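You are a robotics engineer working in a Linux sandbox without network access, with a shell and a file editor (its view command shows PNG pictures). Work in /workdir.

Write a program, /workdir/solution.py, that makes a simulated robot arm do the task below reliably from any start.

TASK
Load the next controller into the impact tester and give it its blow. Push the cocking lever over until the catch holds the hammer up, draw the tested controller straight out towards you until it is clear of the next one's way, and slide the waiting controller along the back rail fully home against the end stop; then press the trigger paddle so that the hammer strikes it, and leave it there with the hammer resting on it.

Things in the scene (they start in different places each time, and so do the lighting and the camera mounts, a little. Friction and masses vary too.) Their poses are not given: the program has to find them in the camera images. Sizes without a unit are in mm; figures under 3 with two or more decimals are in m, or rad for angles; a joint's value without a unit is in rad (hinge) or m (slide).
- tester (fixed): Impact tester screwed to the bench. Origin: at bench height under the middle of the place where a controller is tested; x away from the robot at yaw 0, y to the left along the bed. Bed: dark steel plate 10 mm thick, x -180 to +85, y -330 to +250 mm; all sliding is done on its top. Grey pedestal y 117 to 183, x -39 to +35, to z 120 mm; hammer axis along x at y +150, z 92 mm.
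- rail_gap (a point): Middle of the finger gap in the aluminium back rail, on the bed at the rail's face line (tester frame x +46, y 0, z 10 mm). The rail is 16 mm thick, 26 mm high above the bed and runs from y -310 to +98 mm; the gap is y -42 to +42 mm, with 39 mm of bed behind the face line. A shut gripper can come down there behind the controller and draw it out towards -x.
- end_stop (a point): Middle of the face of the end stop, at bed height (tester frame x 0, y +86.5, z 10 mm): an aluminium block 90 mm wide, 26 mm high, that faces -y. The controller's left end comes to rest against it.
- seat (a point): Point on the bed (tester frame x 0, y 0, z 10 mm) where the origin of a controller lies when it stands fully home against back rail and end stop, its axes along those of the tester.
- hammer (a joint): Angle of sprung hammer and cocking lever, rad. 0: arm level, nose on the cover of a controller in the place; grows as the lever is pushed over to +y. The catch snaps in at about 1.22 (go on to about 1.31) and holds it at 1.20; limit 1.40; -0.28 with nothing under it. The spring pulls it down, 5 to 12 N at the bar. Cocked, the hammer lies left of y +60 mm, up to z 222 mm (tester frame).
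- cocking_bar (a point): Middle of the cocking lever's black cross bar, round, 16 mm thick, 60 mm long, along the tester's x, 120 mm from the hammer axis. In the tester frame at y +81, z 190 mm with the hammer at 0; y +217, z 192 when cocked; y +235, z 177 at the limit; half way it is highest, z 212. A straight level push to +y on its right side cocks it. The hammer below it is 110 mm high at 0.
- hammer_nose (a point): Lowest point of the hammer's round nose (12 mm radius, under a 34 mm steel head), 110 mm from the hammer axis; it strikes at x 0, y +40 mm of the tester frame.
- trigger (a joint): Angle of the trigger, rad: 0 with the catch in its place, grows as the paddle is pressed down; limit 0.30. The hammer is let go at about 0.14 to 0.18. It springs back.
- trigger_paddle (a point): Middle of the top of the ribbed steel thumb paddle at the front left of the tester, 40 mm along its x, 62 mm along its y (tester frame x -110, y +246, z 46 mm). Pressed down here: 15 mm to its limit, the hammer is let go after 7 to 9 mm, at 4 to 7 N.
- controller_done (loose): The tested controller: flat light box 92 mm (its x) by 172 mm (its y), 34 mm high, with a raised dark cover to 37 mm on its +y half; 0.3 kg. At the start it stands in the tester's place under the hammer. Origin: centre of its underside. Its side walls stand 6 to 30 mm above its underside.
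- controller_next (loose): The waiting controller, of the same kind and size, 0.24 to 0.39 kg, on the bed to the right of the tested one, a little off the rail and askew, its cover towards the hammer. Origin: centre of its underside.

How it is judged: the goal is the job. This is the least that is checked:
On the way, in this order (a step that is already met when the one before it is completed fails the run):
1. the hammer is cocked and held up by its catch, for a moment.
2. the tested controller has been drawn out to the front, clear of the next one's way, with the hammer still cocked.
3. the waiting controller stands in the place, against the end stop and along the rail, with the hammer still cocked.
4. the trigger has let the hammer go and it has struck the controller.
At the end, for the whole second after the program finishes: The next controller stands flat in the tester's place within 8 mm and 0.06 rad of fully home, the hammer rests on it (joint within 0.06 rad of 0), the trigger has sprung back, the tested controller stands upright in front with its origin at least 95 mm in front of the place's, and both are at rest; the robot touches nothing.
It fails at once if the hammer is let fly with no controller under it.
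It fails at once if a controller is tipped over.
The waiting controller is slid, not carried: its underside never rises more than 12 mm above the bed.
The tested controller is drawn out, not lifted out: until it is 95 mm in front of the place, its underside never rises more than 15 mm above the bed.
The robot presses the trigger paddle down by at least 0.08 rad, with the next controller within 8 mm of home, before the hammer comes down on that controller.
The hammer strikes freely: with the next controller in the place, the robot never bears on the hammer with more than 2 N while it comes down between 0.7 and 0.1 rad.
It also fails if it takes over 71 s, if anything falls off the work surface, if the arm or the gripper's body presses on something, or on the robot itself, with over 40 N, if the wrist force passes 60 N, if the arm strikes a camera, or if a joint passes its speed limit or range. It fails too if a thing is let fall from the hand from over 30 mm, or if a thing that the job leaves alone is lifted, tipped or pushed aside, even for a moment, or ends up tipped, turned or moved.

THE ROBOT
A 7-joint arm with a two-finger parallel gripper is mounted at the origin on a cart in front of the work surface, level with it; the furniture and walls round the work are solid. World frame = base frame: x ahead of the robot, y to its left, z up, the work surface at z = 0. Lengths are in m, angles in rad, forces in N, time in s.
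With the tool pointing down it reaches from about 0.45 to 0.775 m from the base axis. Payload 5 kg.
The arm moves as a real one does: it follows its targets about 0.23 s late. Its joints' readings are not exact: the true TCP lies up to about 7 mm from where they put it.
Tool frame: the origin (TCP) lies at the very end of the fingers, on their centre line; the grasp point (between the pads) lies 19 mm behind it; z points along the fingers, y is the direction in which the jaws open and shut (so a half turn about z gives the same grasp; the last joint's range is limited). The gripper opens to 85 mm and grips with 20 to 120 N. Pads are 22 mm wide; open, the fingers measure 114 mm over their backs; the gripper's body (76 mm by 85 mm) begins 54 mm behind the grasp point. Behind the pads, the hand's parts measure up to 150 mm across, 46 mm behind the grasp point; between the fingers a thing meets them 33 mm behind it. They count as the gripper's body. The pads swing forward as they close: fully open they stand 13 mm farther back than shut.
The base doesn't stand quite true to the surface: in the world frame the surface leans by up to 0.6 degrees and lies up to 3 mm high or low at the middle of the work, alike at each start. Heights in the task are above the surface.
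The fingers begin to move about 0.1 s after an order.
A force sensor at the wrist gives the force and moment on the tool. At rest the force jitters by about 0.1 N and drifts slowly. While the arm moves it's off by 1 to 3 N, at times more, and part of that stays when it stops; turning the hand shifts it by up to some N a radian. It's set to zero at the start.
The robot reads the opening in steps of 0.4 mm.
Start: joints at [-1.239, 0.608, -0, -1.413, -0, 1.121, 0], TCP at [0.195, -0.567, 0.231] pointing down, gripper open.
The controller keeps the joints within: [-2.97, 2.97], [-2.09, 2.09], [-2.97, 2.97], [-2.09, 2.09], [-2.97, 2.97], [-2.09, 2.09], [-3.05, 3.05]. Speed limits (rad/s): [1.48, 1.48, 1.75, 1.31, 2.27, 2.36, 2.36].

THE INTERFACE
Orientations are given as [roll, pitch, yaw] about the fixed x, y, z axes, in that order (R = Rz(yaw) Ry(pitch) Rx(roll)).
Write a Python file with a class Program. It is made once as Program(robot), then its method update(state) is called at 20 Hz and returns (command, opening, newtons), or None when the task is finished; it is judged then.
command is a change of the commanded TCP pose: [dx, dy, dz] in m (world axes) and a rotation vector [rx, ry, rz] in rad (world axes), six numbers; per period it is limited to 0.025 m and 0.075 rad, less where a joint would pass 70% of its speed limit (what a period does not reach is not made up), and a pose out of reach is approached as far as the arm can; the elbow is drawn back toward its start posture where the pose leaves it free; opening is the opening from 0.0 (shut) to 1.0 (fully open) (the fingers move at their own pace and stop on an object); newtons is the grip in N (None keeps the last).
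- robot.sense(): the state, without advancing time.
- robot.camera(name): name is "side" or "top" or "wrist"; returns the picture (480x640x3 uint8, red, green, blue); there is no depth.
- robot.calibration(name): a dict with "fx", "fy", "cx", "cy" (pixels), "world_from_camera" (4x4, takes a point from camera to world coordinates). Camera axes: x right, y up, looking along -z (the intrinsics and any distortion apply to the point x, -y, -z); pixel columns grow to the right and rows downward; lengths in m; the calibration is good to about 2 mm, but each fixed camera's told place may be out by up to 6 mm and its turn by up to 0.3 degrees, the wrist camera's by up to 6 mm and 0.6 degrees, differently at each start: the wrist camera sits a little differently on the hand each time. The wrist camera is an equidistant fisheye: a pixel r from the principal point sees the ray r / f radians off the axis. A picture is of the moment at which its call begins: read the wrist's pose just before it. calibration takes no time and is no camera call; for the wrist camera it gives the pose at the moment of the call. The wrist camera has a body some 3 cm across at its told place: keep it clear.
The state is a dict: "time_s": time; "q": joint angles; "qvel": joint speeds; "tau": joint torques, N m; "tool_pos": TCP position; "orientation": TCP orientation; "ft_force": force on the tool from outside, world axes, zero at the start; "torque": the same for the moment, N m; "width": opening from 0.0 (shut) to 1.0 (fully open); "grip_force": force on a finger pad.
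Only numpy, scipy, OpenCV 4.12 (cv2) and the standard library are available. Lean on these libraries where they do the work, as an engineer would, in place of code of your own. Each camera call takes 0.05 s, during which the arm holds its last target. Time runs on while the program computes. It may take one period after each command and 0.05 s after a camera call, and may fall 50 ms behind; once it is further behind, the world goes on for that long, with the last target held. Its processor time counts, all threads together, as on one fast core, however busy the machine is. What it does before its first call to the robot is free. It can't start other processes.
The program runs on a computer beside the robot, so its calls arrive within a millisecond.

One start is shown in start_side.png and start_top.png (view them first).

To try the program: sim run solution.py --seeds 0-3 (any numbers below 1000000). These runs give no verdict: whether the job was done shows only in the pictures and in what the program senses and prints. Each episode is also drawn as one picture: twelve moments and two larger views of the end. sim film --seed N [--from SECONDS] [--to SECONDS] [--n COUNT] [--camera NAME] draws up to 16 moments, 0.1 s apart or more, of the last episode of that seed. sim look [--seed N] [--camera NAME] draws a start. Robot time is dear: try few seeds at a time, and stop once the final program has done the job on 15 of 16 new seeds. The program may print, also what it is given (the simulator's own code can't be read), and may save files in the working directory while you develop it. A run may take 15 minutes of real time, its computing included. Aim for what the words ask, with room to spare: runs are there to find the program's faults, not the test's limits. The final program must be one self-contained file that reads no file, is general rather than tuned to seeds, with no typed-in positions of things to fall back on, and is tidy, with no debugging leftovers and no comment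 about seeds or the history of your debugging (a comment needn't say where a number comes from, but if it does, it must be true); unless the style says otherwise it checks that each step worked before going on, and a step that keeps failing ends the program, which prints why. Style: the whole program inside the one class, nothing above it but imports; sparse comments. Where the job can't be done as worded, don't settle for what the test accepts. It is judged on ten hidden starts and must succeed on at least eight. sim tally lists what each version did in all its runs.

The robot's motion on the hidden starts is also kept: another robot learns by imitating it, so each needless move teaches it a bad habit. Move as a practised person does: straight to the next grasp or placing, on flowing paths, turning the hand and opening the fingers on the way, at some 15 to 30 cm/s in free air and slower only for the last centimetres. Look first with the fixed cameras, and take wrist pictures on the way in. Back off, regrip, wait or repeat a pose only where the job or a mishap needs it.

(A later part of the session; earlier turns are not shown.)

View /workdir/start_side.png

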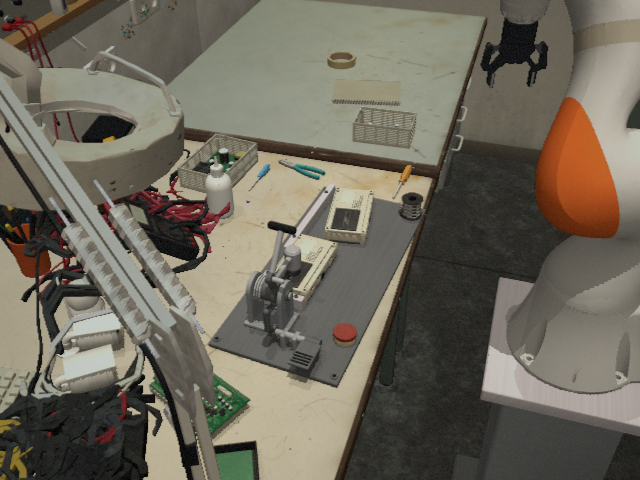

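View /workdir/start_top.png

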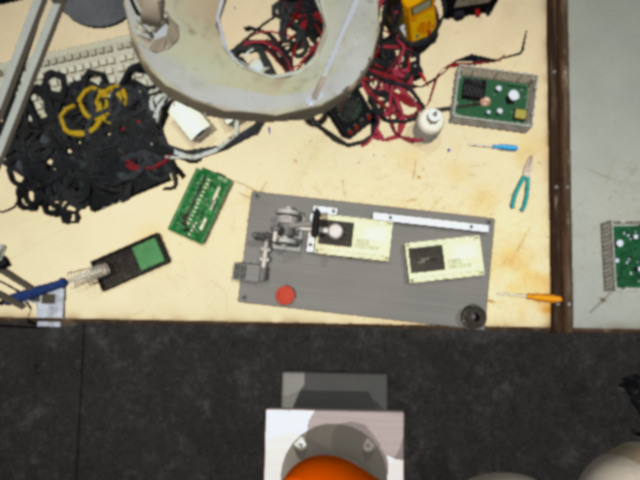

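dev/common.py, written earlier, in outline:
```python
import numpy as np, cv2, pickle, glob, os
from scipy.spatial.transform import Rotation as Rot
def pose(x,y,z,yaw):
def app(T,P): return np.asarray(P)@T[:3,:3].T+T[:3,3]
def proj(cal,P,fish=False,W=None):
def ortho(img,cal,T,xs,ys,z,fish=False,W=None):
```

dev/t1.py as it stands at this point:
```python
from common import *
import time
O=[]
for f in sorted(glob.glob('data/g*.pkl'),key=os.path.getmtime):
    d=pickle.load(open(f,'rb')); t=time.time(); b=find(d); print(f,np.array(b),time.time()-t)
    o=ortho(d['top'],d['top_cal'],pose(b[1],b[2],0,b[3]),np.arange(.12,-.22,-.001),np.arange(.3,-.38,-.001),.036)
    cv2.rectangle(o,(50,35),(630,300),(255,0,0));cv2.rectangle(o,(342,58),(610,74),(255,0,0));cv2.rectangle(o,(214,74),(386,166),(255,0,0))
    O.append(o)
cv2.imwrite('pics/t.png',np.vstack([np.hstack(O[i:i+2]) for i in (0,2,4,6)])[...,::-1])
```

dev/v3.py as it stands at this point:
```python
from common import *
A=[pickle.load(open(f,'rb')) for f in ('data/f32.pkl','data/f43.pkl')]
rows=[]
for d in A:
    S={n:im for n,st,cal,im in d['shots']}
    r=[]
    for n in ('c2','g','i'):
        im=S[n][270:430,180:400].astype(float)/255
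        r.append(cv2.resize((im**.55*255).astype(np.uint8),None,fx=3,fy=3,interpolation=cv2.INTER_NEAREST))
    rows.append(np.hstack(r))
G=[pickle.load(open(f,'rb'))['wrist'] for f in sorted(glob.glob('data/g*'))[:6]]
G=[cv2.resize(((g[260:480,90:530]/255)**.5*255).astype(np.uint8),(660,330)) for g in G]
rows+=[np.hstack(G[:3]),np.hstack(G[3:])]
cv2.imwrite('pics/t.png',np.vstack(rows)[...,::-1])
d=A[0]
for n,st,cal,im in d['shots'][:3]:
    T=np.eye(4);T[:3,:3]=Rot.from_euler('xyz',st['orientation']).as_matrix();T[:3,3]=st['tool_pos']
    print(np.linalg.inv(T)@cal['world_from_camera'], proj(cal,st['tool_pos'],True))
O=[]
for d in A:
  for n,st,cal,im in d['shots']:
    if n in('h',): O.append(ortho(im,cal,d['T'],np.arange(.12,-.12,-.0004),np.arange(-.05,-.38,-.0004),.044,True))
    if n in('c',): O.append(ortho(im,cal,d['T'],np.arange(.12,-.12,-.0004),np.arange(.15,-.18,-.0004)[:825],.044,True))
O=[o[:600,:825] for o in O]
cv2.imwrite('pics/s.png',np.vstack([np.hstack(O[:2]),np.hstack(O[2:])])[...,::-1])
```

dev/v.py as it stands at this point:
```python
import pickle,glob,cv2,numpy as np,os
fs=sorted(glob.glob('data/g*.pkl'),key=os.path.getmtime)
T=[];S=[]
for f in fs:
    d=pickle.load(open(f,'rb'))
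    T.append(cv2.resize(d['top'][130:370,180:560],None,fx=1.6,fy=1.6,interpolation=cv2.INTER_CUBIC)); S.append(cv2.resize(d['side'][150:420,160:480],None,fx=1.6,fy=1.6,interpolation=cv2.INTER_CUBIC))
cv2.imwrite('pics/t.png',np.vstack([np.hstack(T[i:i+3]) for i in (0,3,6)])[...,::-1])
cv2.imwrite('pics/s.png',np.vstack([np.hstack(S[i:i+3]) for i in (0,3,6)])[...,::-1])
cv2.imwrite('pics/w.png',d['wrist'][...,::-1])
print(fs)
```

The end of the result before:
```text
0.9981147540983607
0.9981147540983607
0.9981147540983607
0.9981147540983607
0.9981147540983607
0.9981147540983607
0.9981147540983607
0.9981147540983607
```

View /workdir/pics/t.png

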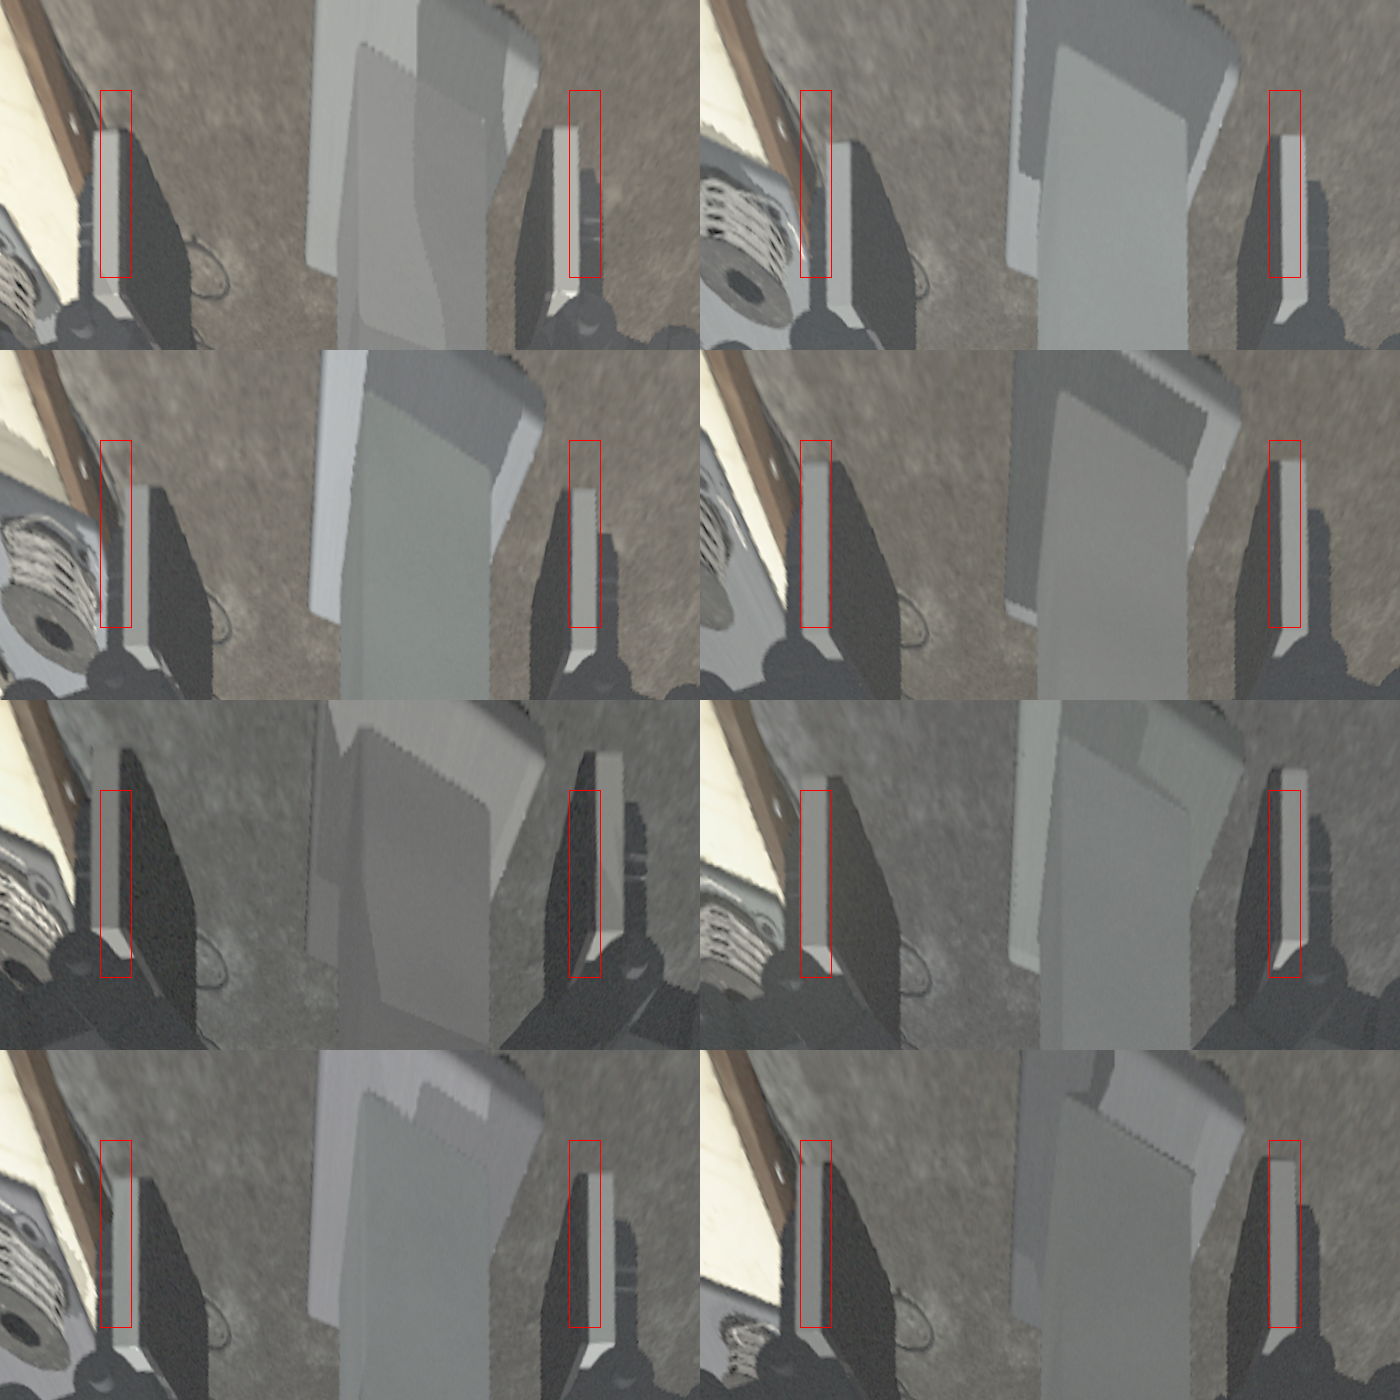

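```bash
cd /workdir; cat > dev/vision_part.py <<'E'
    # ------------------------------------------------------------------ geometry

    @staticmethod
    def frame(position=(0, 0, 0), rotvec=(0, 0, 0)):
        T = np.eye(4)
        T[:3, :3] = cv2.Rodrigues(np.array(rotvec, float))[0]
        T[:3, 3] = position
        return T

    @staticmethod
    def apply(T, points):
        return np.asarray(points) @ T[:3, :3].T + T[:3, 3]

    @staticmethod
    def heading(T):
        return np.arctan2(T[1, 0], T[0, 0])

    def nudge(self, step):
        return self.frame(step[:3], step[3:6])

    @staticmethod
    def edge(start, end, dark, seen_from, channel, count):
        """Samples of a straight edge: point, tangent, darker side, side it shows from, channel."""
        start, end = np.array(start, float), np.array(end, float)
        points = start + np.outer((np.arange(count) + 0.5) / count, end - start)
        rest = np.r_[(end - start) / np.linalg.norm(end - start), dark, seen_from, channel]
        return np.c_[points, np.tile(rest, (count, 1))]

    def outline(self, x0, x1, y0, y1, top, channel, spacing, dark_down_to=None):
        """Silhouette of a light block, or of a dark one whose walls reach down to a height."""
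        corners = np.array([[x0, y0, top], [x1, y0, top], [x1, y1, top], [x0, y1, top]])
        edges = []
        for a, b in zip(corners, np.roll(corners, -1, axis=0)):
            length = np.linalg.norm(b - a)
            out = np.cross(b - a, [0, 0, 1]) / length
            count = max(6, int(length / spacing))
            if dark_down_to is None:
                edges.append(self.edge(a, b, out, -out, channel, count))
            else:
                drop = [0, 0, top - dark_down_to]
                edges.append(self.edge(a, b, -out, -out, channel, count))
                edges.append(self.edge(a - drop, b - drop, -out, out, channel, count))
        return np.vstack(edges)

    def build_models(self):
        grey, warmth = 0, 1
        self.tester_edges = np.vstack([
            self.outline(-0.180, 0.085, -0.330, 0.250, 0.010, warmth, 0.012, dark_down_to=0.0),
            self.outline(0.046, 0.062, -0.310, -0.042, 0.036, grey, 0.012),
            self.outline(0.046, 0.062, 0.042, 0.098, 0.036, grey, 0.012)])
        self.controller_edges = np.vstack([
            self.outline(-0.046, 0.046, -0.086, 0.086, 0.033, warmth, 0.008),
            self.outline(*self.COVER, 0.037, grey, 0.005, dark_down_to=0.034)])
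        pads = []
        for s in (-1, 1):
            face, rubber, back = s * np.array(self.PAD_LAYERS)
            tip, root, front = -0.013, -0.045, (1, 0, 0)
            pads += [
                self.edge((0.011, rubber, tip), (0.011, rubber, root), (0, -s, 0), front, grey, 12),
                self.edge((0.011, back, -0.025), (0.011, back, root), (0, s, 0), front, grey, 6),
                self.edge((0.011, face, tip), (-0.011, face, tip), (0, 0, -1), front, grey, 8),
                self.edge((0.011, face, tip), (0.011, rubber, tip), (0, 0, -1), front, grey, 3)]
        self.pad_edges = np.vstack(pads)

    # ------------------------------------------------------------------ vision

    def picture(self, name):
        """Log brightness, log red/blue (which shadows leave alone) and the calibration."""
        view = dict(self.robot.calibration(name), wrist=name == "wrist")
        red, green, blue = cv2.split(cv2.log(self.robot.camera(name).astype(np.float32) + 8))
        view["channels"] = (green, 3 * (red - blue))
        return view

    @staticmethod
    def project(view, points):
        """Pixels of points given in camera coordinates."""
        x, y, depth = points[..., 0], -points[..., 1], -points[..., 2]
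        radius = np.hypot(x, y) + 1e-12
        scale = np.arctan2(radius, depth) / radius if view["wrist"] else 1 / depth
        return np.stack([view["cx"] + view["fx"] * x * scale,
                         view["cy"] + view["fy"] * y * scale], axis=-1)

    @staticmethod
    def sample(image, pixels):
        return cv2.remap(image, pixels.astype(np.float32), None, cv2.INTER_LINEAR,
                         borderMode=cv2.BORDER_REPLICATE)

    def edge_pixels(self, view, T, edges):
        """Pixel, image tangent and image normal (towards the dark side) of each edge sample."""
        at, along, dark = (self.project(view, self.apply(T, edges[:, :3] + 1e-4 * offset))
                           for offset in (0, edges[:, 3:6], edges[:, 6:9]))
        along = (along - at) / np.linalg.norm(along - at, axis=1, keepdims=True)
        normal = along[:, ::-1] * [-1, 1]
        return at, along, normal * np.sign(np.sum(normal * (dark - at), axis=1, keepdims=True))

    def find_edges(self, view, T, edges, reach, past_hand):
        """Looks across each visible model edge; gives the points, their matches and the normals."""
        at, along, normal = self.edge_pixels(view, T, edges)
        eye = np.linalg.inv(T)[:3, 3]
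        shown = np.sum(edges[:, 9:12] * (eye - edges[:, :3]), axis=1) > 0
        shown &= np.all((at > 4) & (at < [635, 475]), axis=1)
        if past_hand:
            shown &= at[:, 1] < self.tcp_pixel[1] - 22 + 0.2 * abs(at[:, 0] - self.tcp_pixel[0])
        edges, at, along, normal = edges[shown], at[shown], along[shown], normal[shown]
        if not len(edges):
            return edges[:, :3], at, normal, 0
        offsets = np.arange(-reach - 2, reach + 2.1, 0.5)
        line = at[:, None] + offsets[:, None] * normal[:, None]
        grey, warmth = (np.mean([self.sample(c, line + k * along[:, None]) for k in (-1, 0, 1)], 0)
                        for c in view["channels"])
        profile = np.where(edges[:, 12:] == 0, grey, warmth)
        fall = -gaussian_filter1d(profile, 2.0, order=1, mode="nearest")
        fall[:, :4] = fall[:, -4:] = 0
        peak = np.argmax(fall * np.exp(-0.5 * (offsets / reach) ** 2), axis=1)
        near = np.clip(peak[:, None] + np.arange(-3, 4), 0, len(offsets) - 1)
        weight = np.maximum(np.take_along_axis(fall, near, axis=1), 1e-9)
        shift = np.sum(offsets[near] * weight ** 2, axis=1) / np.sum(weight ** 2, axis=1)
        clear = weight[:, 3] > 0.02
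        return edges[clear, :3], (at + shift[:, None] * normal)[clear], normal[clear], len(edges)

    def fit(self, view, edges, placed, covariance, reaches, past_hand=False):
        """Robust fit of the step for which placed(step) lays the edges on the picture.

        Returns the step, its covariance, and the number and share of samples that agree."""
        prior = np.linalg.inv(covariance)
        step = np.zeros(len(prior))
        for reach in reaches:
            points, found, normal, shown = self.find_edges(view, placed(step), edges, reach,
                                                           past_hand)

            def misfit(s):
                pixels = self.project(view, self.apply(placed(s), points))
                return np.sum((pixels - found) * normal, axis=1)

            error = misfit(step)
            J = np.stack([misfit(step + 1e-5 * e) - error for e in np.eye(len(step))], 1) / 1e-5
            change = np.zeros(len(step))
            for scale in np.geomspace(reach / 2, max(reach / 8, 0.7), 6):
                weight = 1 / (1 + ((error + J @ change) / scale) ** 2) ** 2
                information = prior + J.T * weight @ J
                change = -np.linalg.solve(information, J.T * weight @ error + prior @ step)
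            step = step + change
        agree = int(np.sum(abs(misfit(step)) < 1.5))
        return step, np.linalg.inv(information), agree, agree / max(shown, 1)

    def search(self, view, T, area, height, blocks, yaws, cell):
        """Best pose in frame T for a pattern of light and dark blocks, by template matching."""
        xs, ys = np.arange(*area[:2], cell), np.arange(*area[2:], cell)
        plane = np.stack(np.meshgrid(xs, ys, [height], indexing="ij"), axis=-1)[:, :, 0]
        to_camera = np.linalg.inv(view["world_from_camera"]) @ T
        plan = self.sample(view["channels"][0], self.project(view, self.apply(to_camera, plane)))
        plan = np.exp(plan)
        x0, x1, y0, y1 = np.round((blocks[0][:4] + np.array([-1, 1, -1, 1]) * 0.02) / cell)
        u, v = np.mgrid[x0:x1 + 1, y0:y1 + 1] * cell
        results = []
        for yaw in yaws:
            x, y = u * np.cos(yaw) + v * np.sin(yaw), v * np.cos(yaw) - u * np.sin(yaw)
            pattern = np.zeros(u.shape, np.float32)
            for a, b, c, d, shade in blocks:
                pattern[(x > a) & (x < b) & (y > c) & (y < d)] = shade
            pattern[pattern != 0] -= pattern[pattern != 0].mean()
            _, score, _, (j, i) = cv2.minMaxLoc(cv2.matchTemplate(plan, pattern, cv2.TM_CCORR))
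            results.append((score, xs[i - int(x0)], ys[j - int(y0)], yaw))
        _, x, y, yaw = max(results)
        return self.frame((x, y, 0), (0, 0, yaw))

    def fit_controller(self, view, camera_from_tester, guess, reaches):
        """Pose of a controller in the tester's frame, or None if the picture does not show it."""
        def moved(s):
            return guess @ self.frame((s[0], s[1], 0), (0, 0, s[2]))

        step, _, agree, share = self.fit(
            view, self.controller_edges, lambda s: camera_from_tester @ moved(s),
            np.diag([0.008, 0.008, 0.08]) ** 2, reaches, view["wrist"])
        return moved(step) if agree >= 25 and share > 0.5 else None

    def find_controller_from_top(self, view, area):
        blocks = [(-0.054, 0.054, -0.094, 0.094, -1), (-0.046, 0.046, -0.086, 0.086, 1),
                  (*self.COVER, -1)]
        guess = self.search(view, self.tester_from_top, area, 0.044, blocks,
                            np.arange(-0.48, 0.49, 0.06), 0.004)
        to_camera = np.linalg.inv(view["world_from_camera"]) @ self.tester_from_top
        return self.fit_controller(view, to_camera, guess @ self.frame((0, 0, self.BED)), (4, 3, 2))

    def survey(self):
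        """Finds the tester and the waiting controller in the top camera."""
        view = self.picture("top")
        blocks = [(-0.160, 0.105, -0.350, 0.270, 1), (-0.180, 0.085, -0.330, 0.250, -1),
                  (-0.070, 0.062, -0.330, 0.100, 0), (-0.046, 0.046, -0.086, 0.0, 1),
                  (0.046, 0.062, -0.310, -0.042, 1)]
        guess = self.search(view, np.eye(4), (0.15, 1.0, -0.7, 0.7), 0.02, blocks,
                            np.arange(-0.36, 0.37, 0.03), 0.005)
        to_camera = np.linalg.inv(view["world_from_camera"]) @ guess
        step, _, _, share = self.fit(view, self.tester_edges, lambda s: to_camera @ self.nudge(s),
                                     np.diag([0.01, 0.01, 0.003, 0.002, 0.002, 0.03]) ** 2,
                                     (5, 3, 2))
        if share < 0.5:
            return False
        self.tester = self.tester_from_top = guess @ self.nudge(step)
        self.waiting = self.find_controller_from_top(view, (-0.18, 0.13, -0.42, -0.07))
        return self.waiting is not None

    def calibrate_wrist(self):
        """Finds where the wrist camera really sits, from the open pads in its picture."""
        tool = self.frame(self.state["tool_pos"],
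                          Rotation.from_euler("xyz", self.state["orientation"]).as_rotvec())
        view = self.picture("wrist")
        told = np.linalg.inv(view["world_from_camera"]) @ tool
        shifts = np.mgrid[-6:7, -6:7, -6:7].reshape(3, -1).T * 0.0014
        normal = self.edge_pixels(view, told, self.pad_edges)[2]
        at = self.project(view, self.apply(told, self.pad_edges[:, :3]) - shifts[:, None])
        light, dark = (self.sample(view["channels"][0], at + k * normal) for k in (-2.5, 2.5))
        shift = shifts[np.argmax(np.clip(light - dark, -0.4, 0.4).sum(axis=1))]
        guess = self.frame(shift)
        step, spread, _, share = self.fit(
            view, self.pad_edges, lambda s: np.linalg.inv(guess @ self.nudge(s)) @ told,
            np.diag([0.004] * 3 + [0.005] * 3) ** 2, (4, 3, 2))
        self.mount = guess @ self.nudge(step)
        self.tcp_pixel = self.project(view, (np.linalg.inv(self.mount) @ told)[:3, 3])
        self.covariance = block_diag(np.diag([0.01] * 5 + [0.015]) ** 2, spread)
        return share > 0.6

    def look(self):
        """Refines the tester's pose and the camera's mount with a wrist picture."""
        view = self.picture("wrist")
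        from_world = np.linalg.inv(view["world_from_camera"])

        def placed(s):
            mount = self.mount @ self.nudge(s[6:])
            return np.linalg.inv(mount) @ from_world @ self.tester @ self.nudge(s)

        # The arm's own error changes from place to place, so older pictures count for less.
        drift = np.diag([0.001] * 3 + [0.001] * 3 + [0] * 6) ** 2
        reaches = (8, 4, 3) if self.sightings else (24, 12, 6, 3)
        step, covariance, agree, share = self.fit(view, self.tester_edges, placed,
                                                  self.covariance + drift, reaches, True)
        if agree < 25 or share < 0.5:
            return None
        camera_from_tester = placed(step)
        self.tester = self.tester @ self.nudge(step)
        self.mount = self.mount @ self.nudge(step[6:])
        self.covariance = covariance
        self.sightings += 1
        return view, camera_from_tester
E
cat > dev/off.py <<'E'
from common import *
import time
src='''import cv2
import numpy as np
from scipy.linalg import block_diag
from scipy.ndimage import gaussian_filter1d
from scipy.spatial.transform import Rotation
class Program:
    BED=.01
    COVER=(-0.0255,0.033,0.001,0.082)
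    PAD_LAYERS=(0.0428,0.0444,0.0495)
'''+open('dev/vision_part.py').read()
exec(src)
class Mock:
    def set(s,cal,im): s.c,s.i=cal,im
    def calibration(s,n): return s.c
    def camera(s,n): return s.i
class P(Program):
    def __init__(s): s.robot=Mock(); s.build_models(); s.sightings=0; s.fits=[]
    def fit(s,view,edges,placed,cov,reaches,past_hand=False):
        r=super().fit(view,edges,placed,cov,reaches,past_hand)
        T=placed(r[0]); pts,found,n,_=s.find_edges(view,T,edges,3,past_hand)
        s.fits.append((r[2],round(r[3],2),pts,found,s.project(view,s.apply(T,pts)),n,T)); return r
    def draw(s,im,k):
        im=cv2.resize(im,None,fx=2,fy=2)
        for f in s.fits[-k:]:
            for a,b in zip(f[3],f[4]):
                cv2.circle(im,tuple(np.round(b*2+.5).astype(int)),2,(0,255,0) if np.linalg.norm(a-b)<1.5 else (255,0,0),-1)
        return im
def p6(T): return np.r_[T[:3,3]*1e3,Rot.from_matrix(T[:3,:3]).as_rotvec()*1e3].round(1)
if __name__=='__main__':
  M=[];O=[]
  for f in sorted(glob.glob('data/g*'),key=os.path.getmtime):
    d=pickle.load(open(f,'rb')); p=P(); p.robot.set(d['top_cal'],d['top']); t=time.time(); ok=p.survey(); t=time.time()-t
    print(ok,p6(p.tester),p6(p.waiting)[[0,1,5]],[x[:2] for x in p.fits],round(t,3))
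    p.state=d['state'];p.robot.set(d['wrist_cal'],d['wrist']);t=time.time();ok=p.calibrate_wrist();print('      ',ok,p6(p.mount),p.fits[-1][:2],round(time.time()-t,3)); M.append(p6(p.mount))
    O.append(p.draw(d['wrist'],1)[560:820,220:920])
  print(np.mean(M,0),np.std(M,0))
  cv2.imwrite('pics/t.png',np.vstack([np.hstack(O[i:i+2]) for i in (0,2,4,6,8)])[...,::-1])
  O=[]
  for f in ('data/f32.pkl','data/f43.pkl'):
    d=pickle.load(open(f,'rb')); p=P(); p.robot.set(d['top_cal'],d['top']); p.survey(); print('top',p6(p.tester),p6(p.waiting)[[0,1,5]])
    n,st,cal,im=d['shots'][0]; p.state=st; p.robot.set(cal,im); p.calibrate_wrist(); print(p6(p.mount))
    for n,st,cal,im in d['shots'][2:]:
        p.robot.set(cal,im); t=time.time(); r=p.look(); t=time.time()-t; a=p.fits[-1][:2]; w=dn=None
        if r: w=p.fit_controller(*r,p.waiting,(8,4,3)); dn=p.fit_controller(*r,p.frame((0,0,.01)),(8,4,3))
        print(n,a,p6(p.tester),p6(p.mount),None if w is None else p6(w)[[0,1,5]],None if dn is None else p6(dn)[[0,1,5]],round(t,3))
        if n in('b_mid','c','h'): O.append(p.draw(im,3)[:760,300:1050])
  cv2.imwrite('pics/s.png',np.vstack([np.hstack(O[:3]),np.hstack(O[3:])])[...,::-1])
E
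python3 dev/off.py
```

View /workdir/pics/t.png

View /workdir/pics/s.png

```text
True [544.4  32.4  -8.    0.1   0.2  94.3] [ -24.5 -229.9  154.9] [(174, 0.97), (84, 0.98)] 0.061
       True [ 3.   1.9 -1.1 -0.1 -1.1 -0.7] (51, 0.88) 0.016
True [ 554.9  -43.3   -7.4    0.3    0.2 -103.1] [ -22.8 -210.6    2.7] [(184, 0.99), (85, 0.99)] 0.049
       True [-3.1  3.  -1.9  0.2 -2.6 -2.1] (49, 0.84) 0.014
True [546.6 -39.2  -5.8   0.1   0.2 -86. ] [ -30.1 -217.1   46.9] [(174, 0.97), (76, 0.88)] 0.046
       True [-1.4  3.3  1.1  0.2  1.6  1.8] (49, 0.84) 0.014
True [537.2 -52.3  -4.9   0.2   0.2  25.1] [ -18.5 -228.4  144.8] [(184, 0.99), (84, 0.98)] 0.046
       True [-1.3  0.6 -6.5  0.9 -1.5 -0.1] (45, 0.78) 0.014
True [553.8 -23.5  -5.9   0.4  -0.1 -58. ] [ -34.2 -226.8   24.6] [(131, 0.73), (64, 0.74)] 0.05
       True [-2.1 -5.5  0.4  0.4  0.8  1.4] (50, 0.86) 0.014
True [554.9 -14.9  -6.1   0.3  -0.  -90.8] [ -14.3 -220.9  147.8] [(140, 0.78), (75, 0.87)] 0.048
       True [-1.1 -2.8  3.   0.2 -0.6 -0.3] (51, 0.88) 0.014
True [550.5 -38.6  -6.4   0.1   0.2 -21.8] [ -20.8 -223.6  260.9] [(175, 0.97), (67, 0.78)] 0.05
       True [-2.8  0.7 -5.1  0.1 -1.3 -1.2] (49, 0.84) 0.017
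True [554.4  20.1  -8.5   0.1   0.2 -51.6] [ -16.7 -221.2   82.9] [(175, 0.97), (85, 0.99)] 0.052
       True [ 0.8 -0.2 -2.2  1.   0.1 -0.5] (51, 0.88) 0.014
True [565.6 -39.8  -6.5   0.3   0.1  55.6] [ -40.4 -221.5   17.9] [(182, 0.98), (75, 0.87)] 0.049
       True [-3.2 -0.1 -2.4 -0.5  0.7  1.1] (50, 0.86) 0.015
True [543.4  27.8  -6.6   0.1  -0.   62.7] [ -37.9 -222.2   69.9] [(170, 0.94), (75, 0.87)] 0.049
       True [ 1.6  1.2 -2.4  0.4  1.9  1.7] (52, 0.9) 0.014
[-0.96  0.21 -1.71  0.28 -0.2   0.11] [1.9986 2.5197 2.6565 0.4167 1.3849 1.2597]
top [544.4  32.4  -8.    0.1   0.2  94.3] [ -24.5 -229.9  154.9]
[ 3.   1.9 -1.1 -0.1 -1.3 -0.9]
a (72, 0.95) [549.   19.5  -4.1  -1.7   5.1  89.8] [ 3.   2.1 -1.2 -1.1 -1.1 -0.3] [ -26.4 -225.5  161.9] None 0.011
b_mid (97, 0.96) [550.3  19.3  -4.4  -1.2   5.7  88.1] [ 3.2  2.  -1.2 -0.7 -0.5 -1.3] [ -26.7 -225.9  159.2] None 0.008
b (83, 0.93) [552.1  20.   -4.7  -1.7   5.1  85.2] [ 3.6  1.8 -1.2 -0.   1.1 -4.4] [ -26.6 -229.1  157.5] [-2.2  0.1  2.7] 0.007
c (72, 0.92) [552.2  19.9  -4.4  -1.2   4.9  85.3] [ 3.6  1.8 -1.2 -0.   1.1 -4.5] None [-2.6 -0.2 -4.7] 0.008
c2 (75, 1.0) [551.5  20.6  -4.4  -1.6   4.9  84.6] [ 3.6  1.8 -1.2 -0.2  1.4 -5. ] [ -26.5 -229.3  161.4] [-2.2  0.1 10. ] 0.007
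d (91, 0.75) [549.9  19.6  -3.4  -4.6   4.4  84.1] [ 3.5  1.4 -0.9  2.8 -0.1 -5.7] [ -25.6 -228.6  176.4] [-1.9 -0.3  9.6] 0.008
e (71, 1.0) [549.6  19.5  -4.8  -5.2   3.8  83.5] [ 3.6  1.3 -0.9  3.3  0.4 -6.2] [ -26.  -229.7  161.7] None 0.006
f (79, 0.94) [550.5  18.4  -4.2  -5.5   3.4  83.5] [ 3.6  1.3 -0.9  2.7  0.2 -6.4] [ -26.2 -227.1  162.2] None 0.006
g (58, 1.0) [550.6  19.7  -3.9  -5.6   1.7  83.9] [ 3.5  1.3 -0.9  2.7 -0.1 -6.3] None [-2.3  0.2  7. ] 0.006
h_mid (61, 1.0) [550.3  20.5  -3.8  -5.6   1.2  84. ] [ 3.5  1.3 -0.9  2.7 -0.  -6.5] [ -26.3 -229.8  161.4] None 0.006
h (71, 0.92) [550.3  18.8  -3.5  -5.5   1.1  83.9] [ 3.5  1.3 -0.9  2.7 -0.3 -6.1] [ -26.  -228.5  160.5] None 0.007
i (30, 0.91) [549.3  20.6  -3.6  -5.6   0.3  83.3] [ 3.5  1.3 -0.9  2.7 -0.1 -6.9] None None 0.007
top [ 554.9  -43.3   -7.4    0.3    0.2 -103.1] [ -22.8 -210.6    2.7]
[-3.1  3.  -1.9  0.1 -2.7 -1.9]
a (71, 0.95) [553.3 -49.5  -4.6  -1.5   3.1 -99.3] [-3.   3.  -1.9 -0.6 -2.1 -2.3] [ -26.7 -204.1    1. ] None 0.008
b_mid (93, 0.94) [ 554.   -49.7   -4.7   -1.8    1.5 -100.4] [-3.   3.  -1.9 -0.4 -1.9 -2.9] [ -26.5 -206.7    1. ] None 0.008
b (84, 0.91) [ 555.5  -48.7   -4.8   -2.9   -0.4 -102.6] [-2.7  3.  -1.9 -0.6 -0.8 -5.2] [ -26.5 -208.5    1.4] [-1.9  0.7 -1. ] 0.006
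c (72, 0.9) [ 555.3  -48.5   -4.5   -2.9   -0.8 -102.3] [-2.7  3.  -1.9 -0.9 -0.9 -5.2] None [-1.9  0.4 -1.5] 0.007
c2 (76, 1.0) [ 554.9  -47.8   -4.5   -2.6   -1.2 -102.7] [-2.7  3.  -1.9 -0.9 -0.7 -5.6] [ -26.5 -207.6    1.4] [-1.9  0.5  2.5] 0.008
d (103, 0.85) [ 552.5  -48.2   -3.1   -4.9   -2.3 -102.9] [-2.9  2.7 -1.8  1.4 -2.9 -6.7] [ -25.2 -208.8   14.1] [-1.3  0.2  8.6] 0.008
e (72, 1.0) [ 551.7  -49.    -4.1   -5.9   -0.9 -103.6] [-3.   2.6 -1.7  1.9 -3.8 -7.6] [ -25.6 -208.5    1.7] None 0.006
f (74, 0.91) [ 552.8  -50.    -4.    -6.    -0.5 -103.4] [-3.   2.7 -1.7  1.5 -4.3 -7.8] [ -26.1 -206.7    1.8] None 0.006
g (70, 1.0) [ 553.1  -48.5   -3.6   -5.8   -2.6 -102.6] [-3.1  2.6 -1.7  1.6 -4.8 -7.5] [ -26.3 -209.     4.5] [-1.6  0.8  7.9] 0.008
h_mid (61, 0.98) [ 553.   -47.9   -3.6   -5.7   -2.8 -102.3] [-3.1  2.6 -1.7  1.6 -4.7 -7.7] [ -26.3 -207.8    3. ] None 0.006
h (70, 0.92) [ 552.5  -49.6   -3.5   -5.5   -2.6 -102.3] [-3.1  2.6 -1.7  1.7 -4.8 -7.4] [ -26.1 -206.9    0.4] None 0.006
i (27, 0.87) [ 551.6  -47.7   -3.3   -5.8   -3.4 -103.1] [-3.   2.6 -1.7  1.6 -4.5 -8.4] None None 0.007
```

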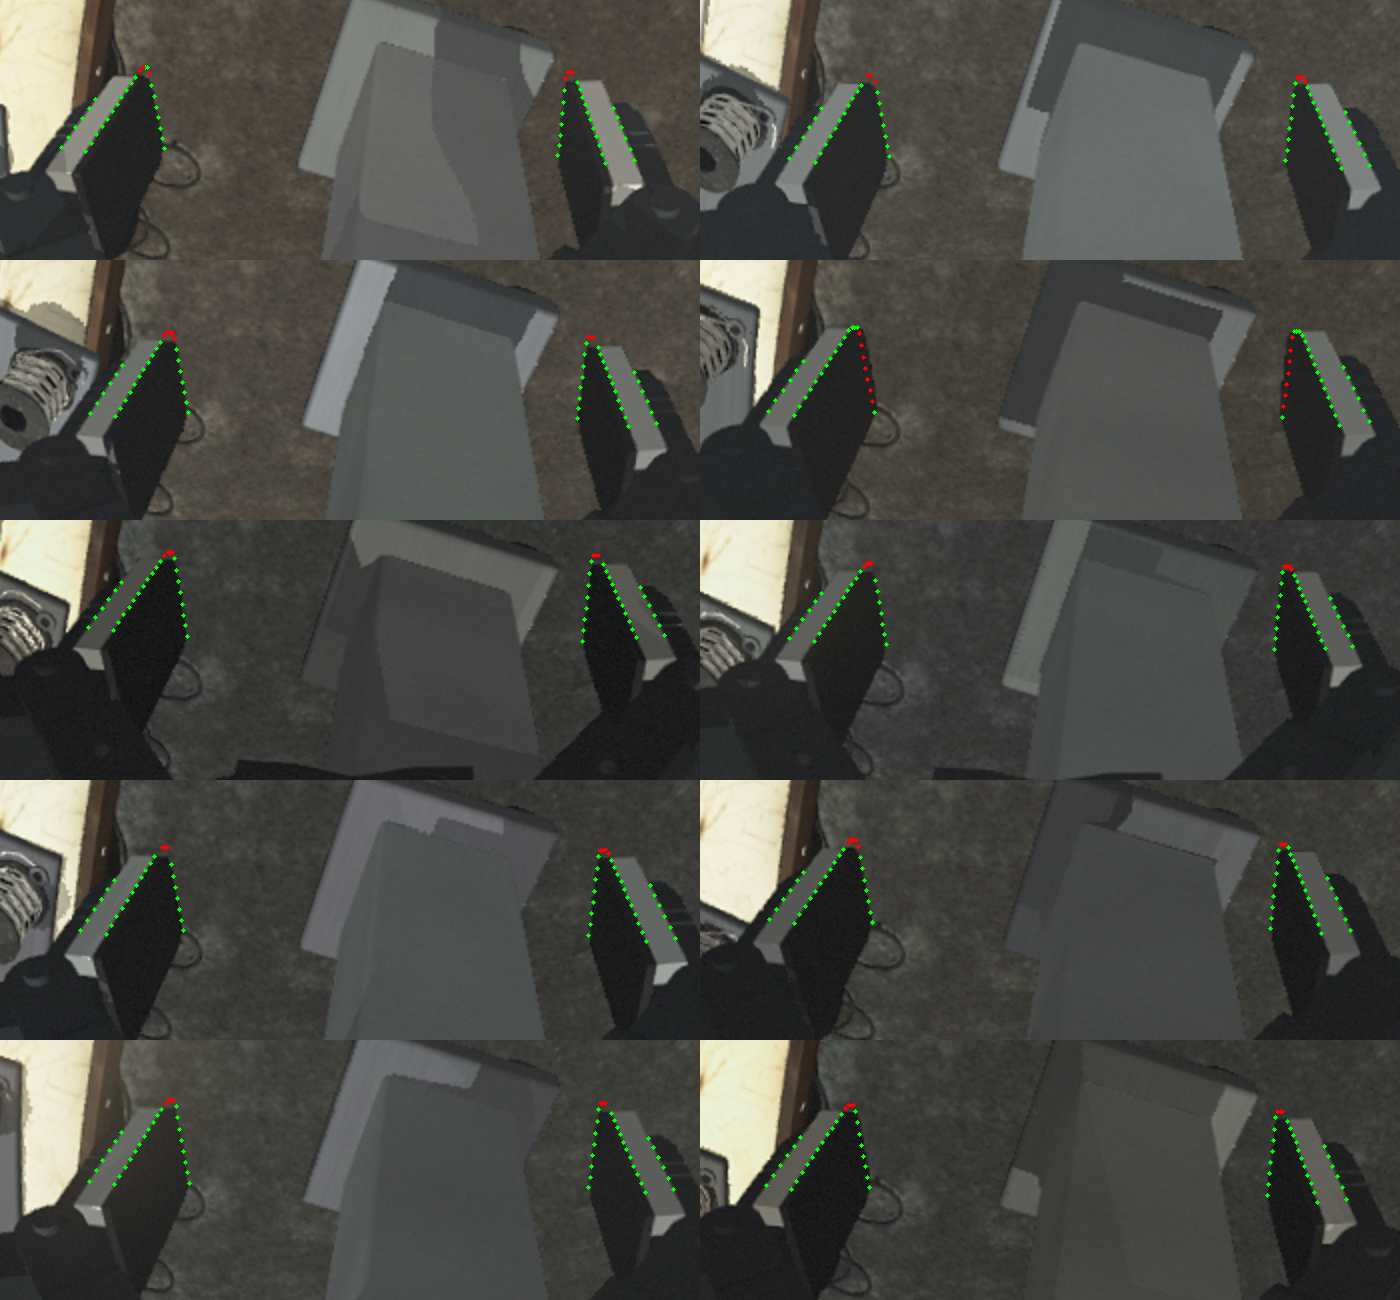

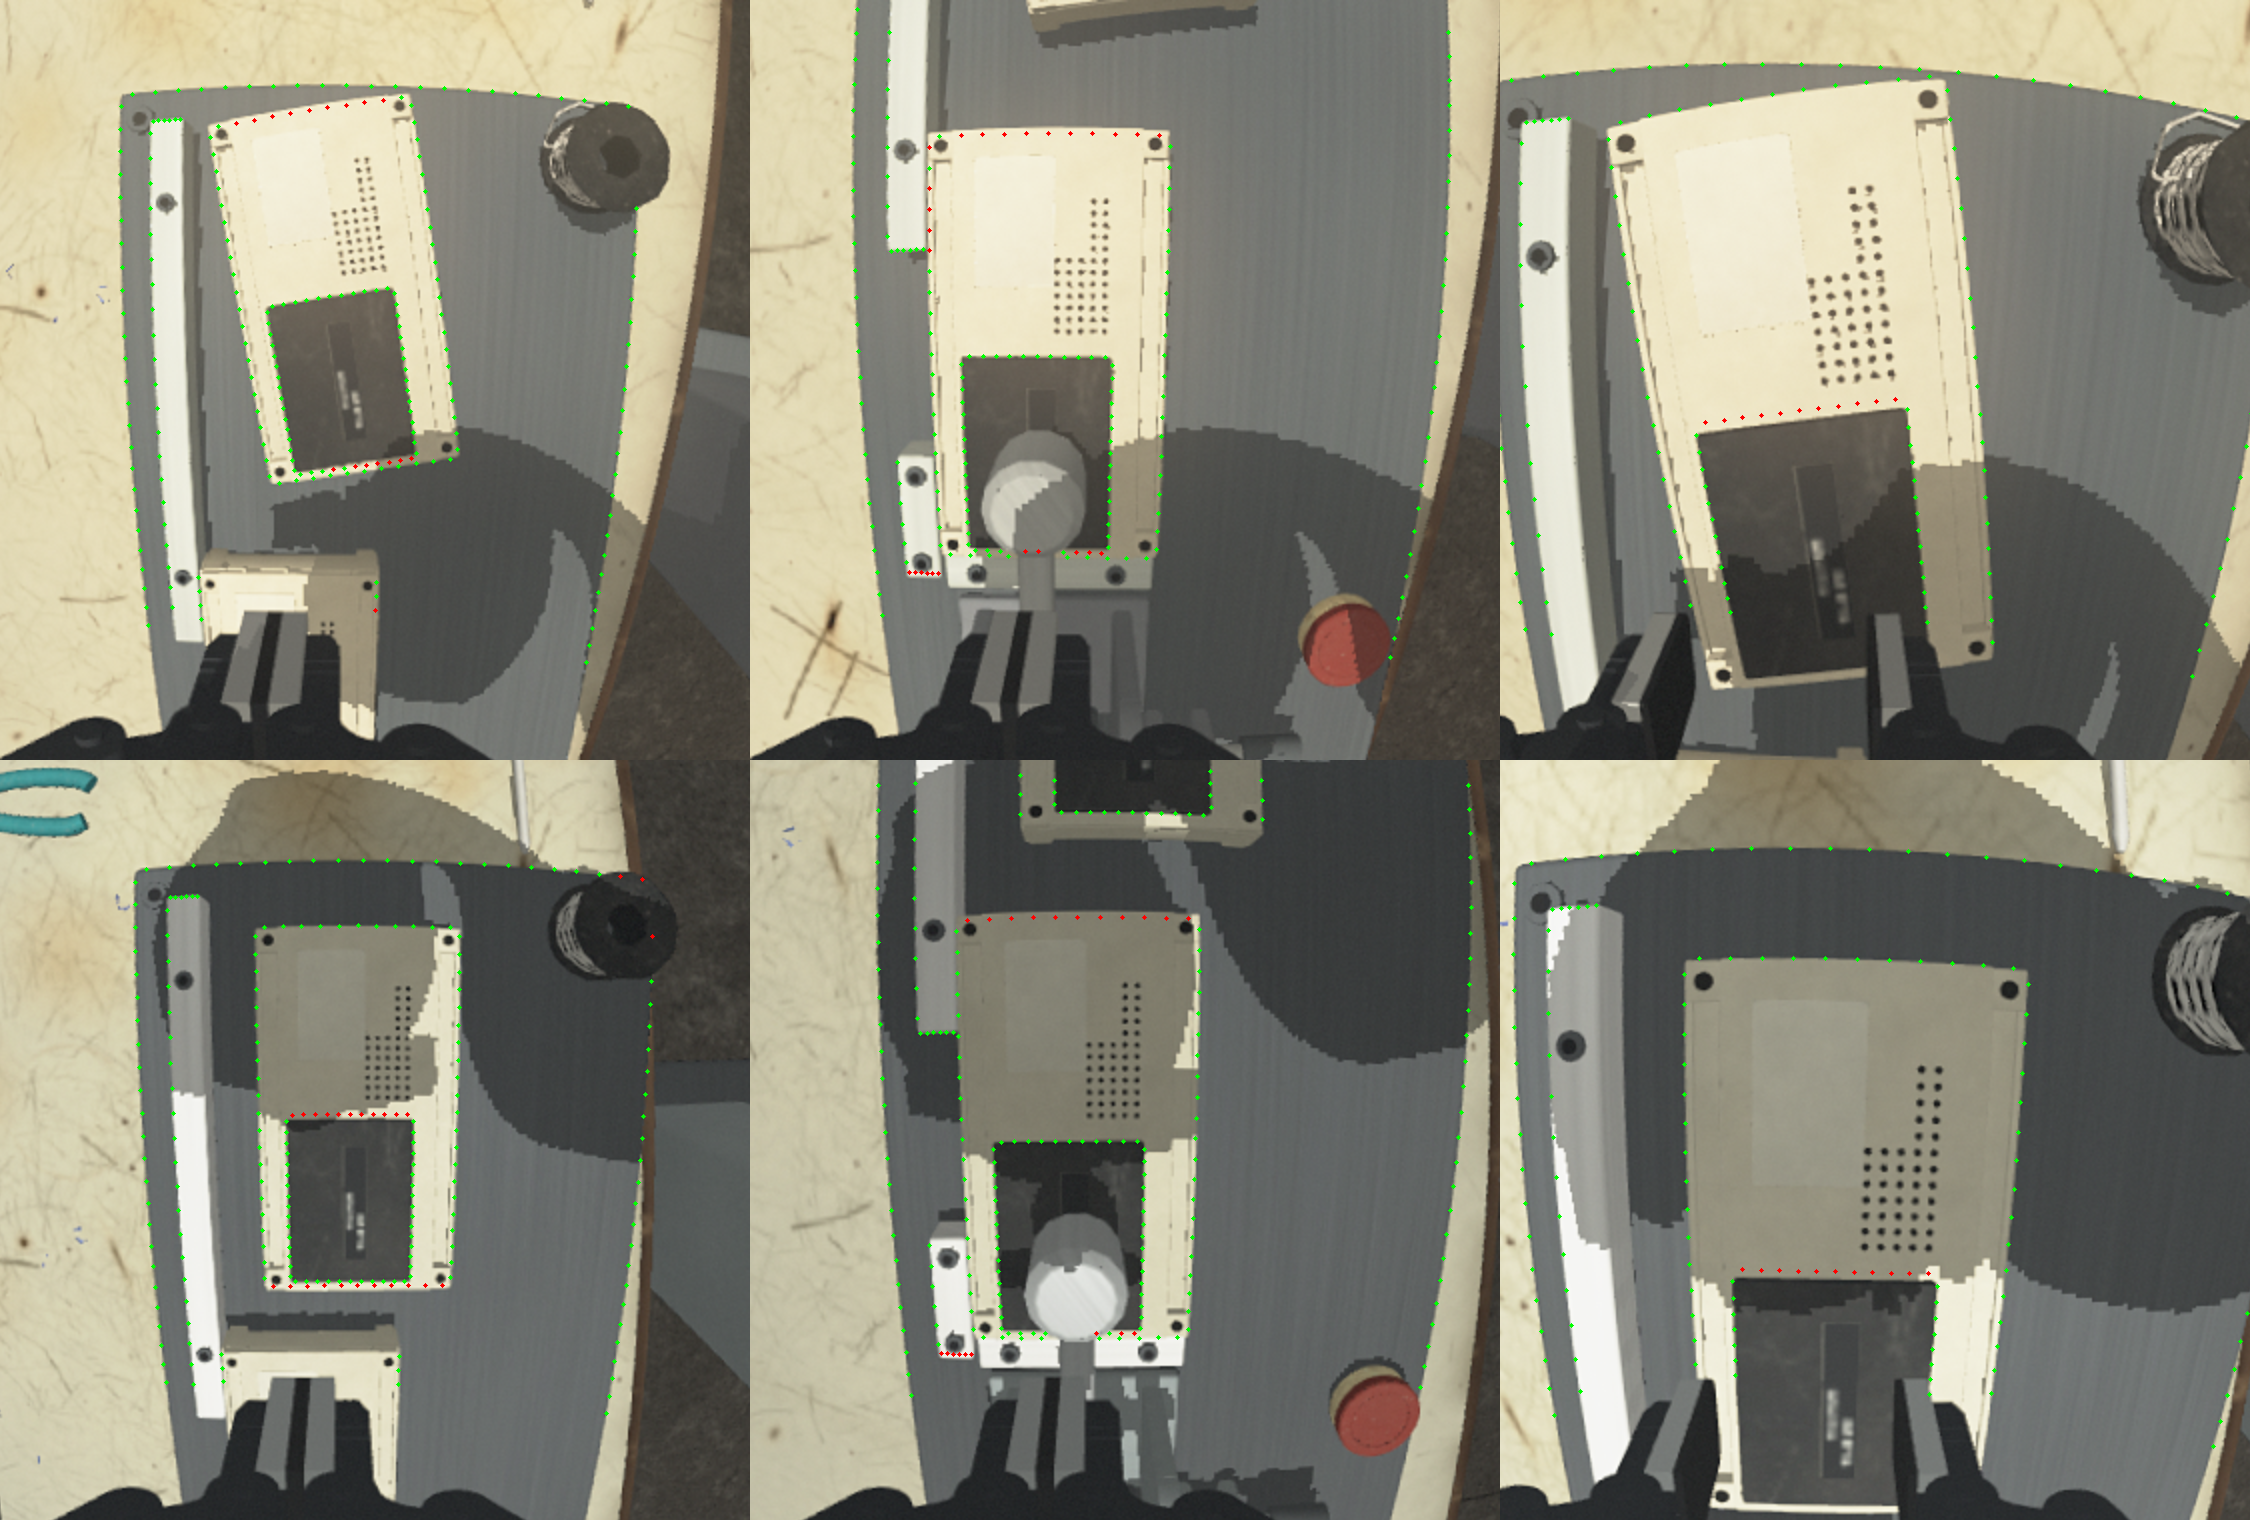

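```bash
cd /workdir; cat > dev/ba.py <<'E'
from off import *
from scipy.optimize import least_squares
obs=[];Ts=[];C=[]
for si,f in enumerate(('data/f32.pkl','data/f43.pkl')):
    d=pickle.load(open(f,'rb')); p=P(); p.robot.set(d['top_cal'],d['top']); p.survey()
    n,st,cal,im=d['shots'][0]; p.state=st; p.robot.set(cal,im); p.calibrate_wrist()
    C+=[None,p.frame((-.002,0,.01))]
    for n,st,cal,im in d['shots'][2:-1]:
        p.robot.set(cal,im); view,T=p.look()
        if C[2*si] is None: C[2*si]=p.fit_controller(view,T,p.waiting,(8,4,3))
        k=len(Ts);Ts.append(T)
        obs.append((k,-1,*p.find_edges(view,T,p.tester_edges,4,True)[:3]))
        for c in (2*si,2*si+1): obs.append((k,c,*p.find_edges(view,T@C[c],p.controller_edges,6,True)[:3]))
names='f cx cy k1 cvx0 cvx1 cvy0 cvy1 hx hy hz bedin railend98 railw'.split()
def res(x,free,detail=False):
    g=np.zeros(len(names)); g[free]=x[:len(free)]; x=x[len(free):]; g=dict(zip(names,g)); R=[];L=[]
    for k,c,P_,F,N in obs:
        if not len(P_): continue
        T=Ts[k]@p.nudge(x[12+6*k:18+6*k]*1e-3); Q=P_.copy(); e=lambda a,v:abs(P_[:,a]-v)<1e-6
        if c>=0:
            s=x[3*c:3*c+3]*1e-3; T=T@C[c]@p.frame((s[0],s[1],0),(0,0,s[2])); cv=P_[:,2]>.0335
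            for nme,a,v in (('cvx0',0,p.COVER[0]),('cvx1',0,p.COVER[1]),('cvy0',1,p.COVER[2]),('cvy1',1,p.COVER[3])): Q[cv&e(a,v),a]+=g[nme]*1e-3
            for s in(-1,1): Q[e(0,s*.046),0]+=s*g['hx']*1e-3; Q[e(1,s*.086),1]+=s*g['hy']*1e-3
            Q[~cv,2]+=g['hz']*1e-3
        else:
            Q[e(0,-.18),0]+=g['bedin']*1e-3;Q[e(0,.085),0]-=g['bedin']*1e-3;Q[e(1,-.33),1]+=g['bedin']*1e-3;Q[e(1,.098),1]+=g['railend98']*1e-3
            Q[e(0,.062),0]+=g['railw']*1e-3
        uv=p.project(view,p.apply(T,Q))-[view['cx'],view['cy']]
        uv=uv*(1+g['f']*1e-3+g['k1']*1e-3*(uv**2).sum(1,keepdims=True)/view['fx']**2)+[view['cx']+g['cx'],view['cy']+g['cy']]
        R.append(((uv-F)*N).sum(1))
    return np.r_[np.concatenate(R),x*.02]
for fr in (names[4:8],names[:8],names[4:],names):
    free=[names.index(n) for n in fr]
    r=least_squares(res,np.zeros(len(free)+12+6*len(Ts)),args=(free,),loss='cauchy',f_scale=.5,max_nfev=25)
    print(round(r.cost,1),np.median(abs(r.fun)).round(3),dict(zip(fr,r.x.round(2).tolist())))
    print('  dz',r.x[len(free)+12:].reshape(-1,6).mean(0),[p6(C[c]@p.frame((*r.x[len(free)+3*c:][:2]*1e-3,0)))[:2] for c in(1,3)])
E
time python3 dev/ba.py
```

```text
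225.3 0.204 {'cvx0': 0.18, 'cvx1': -0.28, 'cvy0': 0.58, 'cvy1': -0.99}
  dz [-0.1603 -0.2108  0.4695 -3.5807 -7.8235  0.0209] [array([-1.4, -0.7]), array([-1.1, -0.2])]
166.6 0.163 {'f': -47.48, 'cx': -0.48, 'cy': -0.57, 'k1': 27.0, 'cvx0': 0.33, 'cvx1': -0.41, 'cvy0': 1.05, 'cvy1': -1.05}
  dz [-0.2729 -2.8327 15.5047  9.9491 -5.3015  0.4957] [array([-1.5, -1.7]), array([-1.1, -1. ])]
134.3 0.137 {'cvx0': 0.47, 'cvx1': -0.31, 'cvy0': 0.55, 'cvy1': -1.46, 'hx': 0.25, 'hy': 1.14, 'hz': -2.25, 'bedin': 0.87, 'railend98': 0.61, 'railw': -0.34}
  dz [-0.0297 -0.6224  2.3382 -1.9885 -9.3359  0.1771] [array([-1.8, -1.1]), array([-1.3, -0.3])]
132.8 0.136 {'f': -7.32, 'cx': 0.12, 'cy': -1.84, 'k1': 2.84, 'cvx0': 0.47, 'cvx1': -0.3, 'cvy0': 0.48, 'cvy1': -1.5, 'hx': 0.29, 'hy': 1.21, 'hz': -2.35, 'bedin': 0.68, 'railend98': 0.78, 'railw': -0.25}
  dz [-0.1113  0.1244  5.013   2.0395 -8.0939  0.0936] [array([-1.8, -1.1]), array([-1.3, -0.2])]

real	1m26.063s
user	2m29.209s
sys	0m0.218s
```

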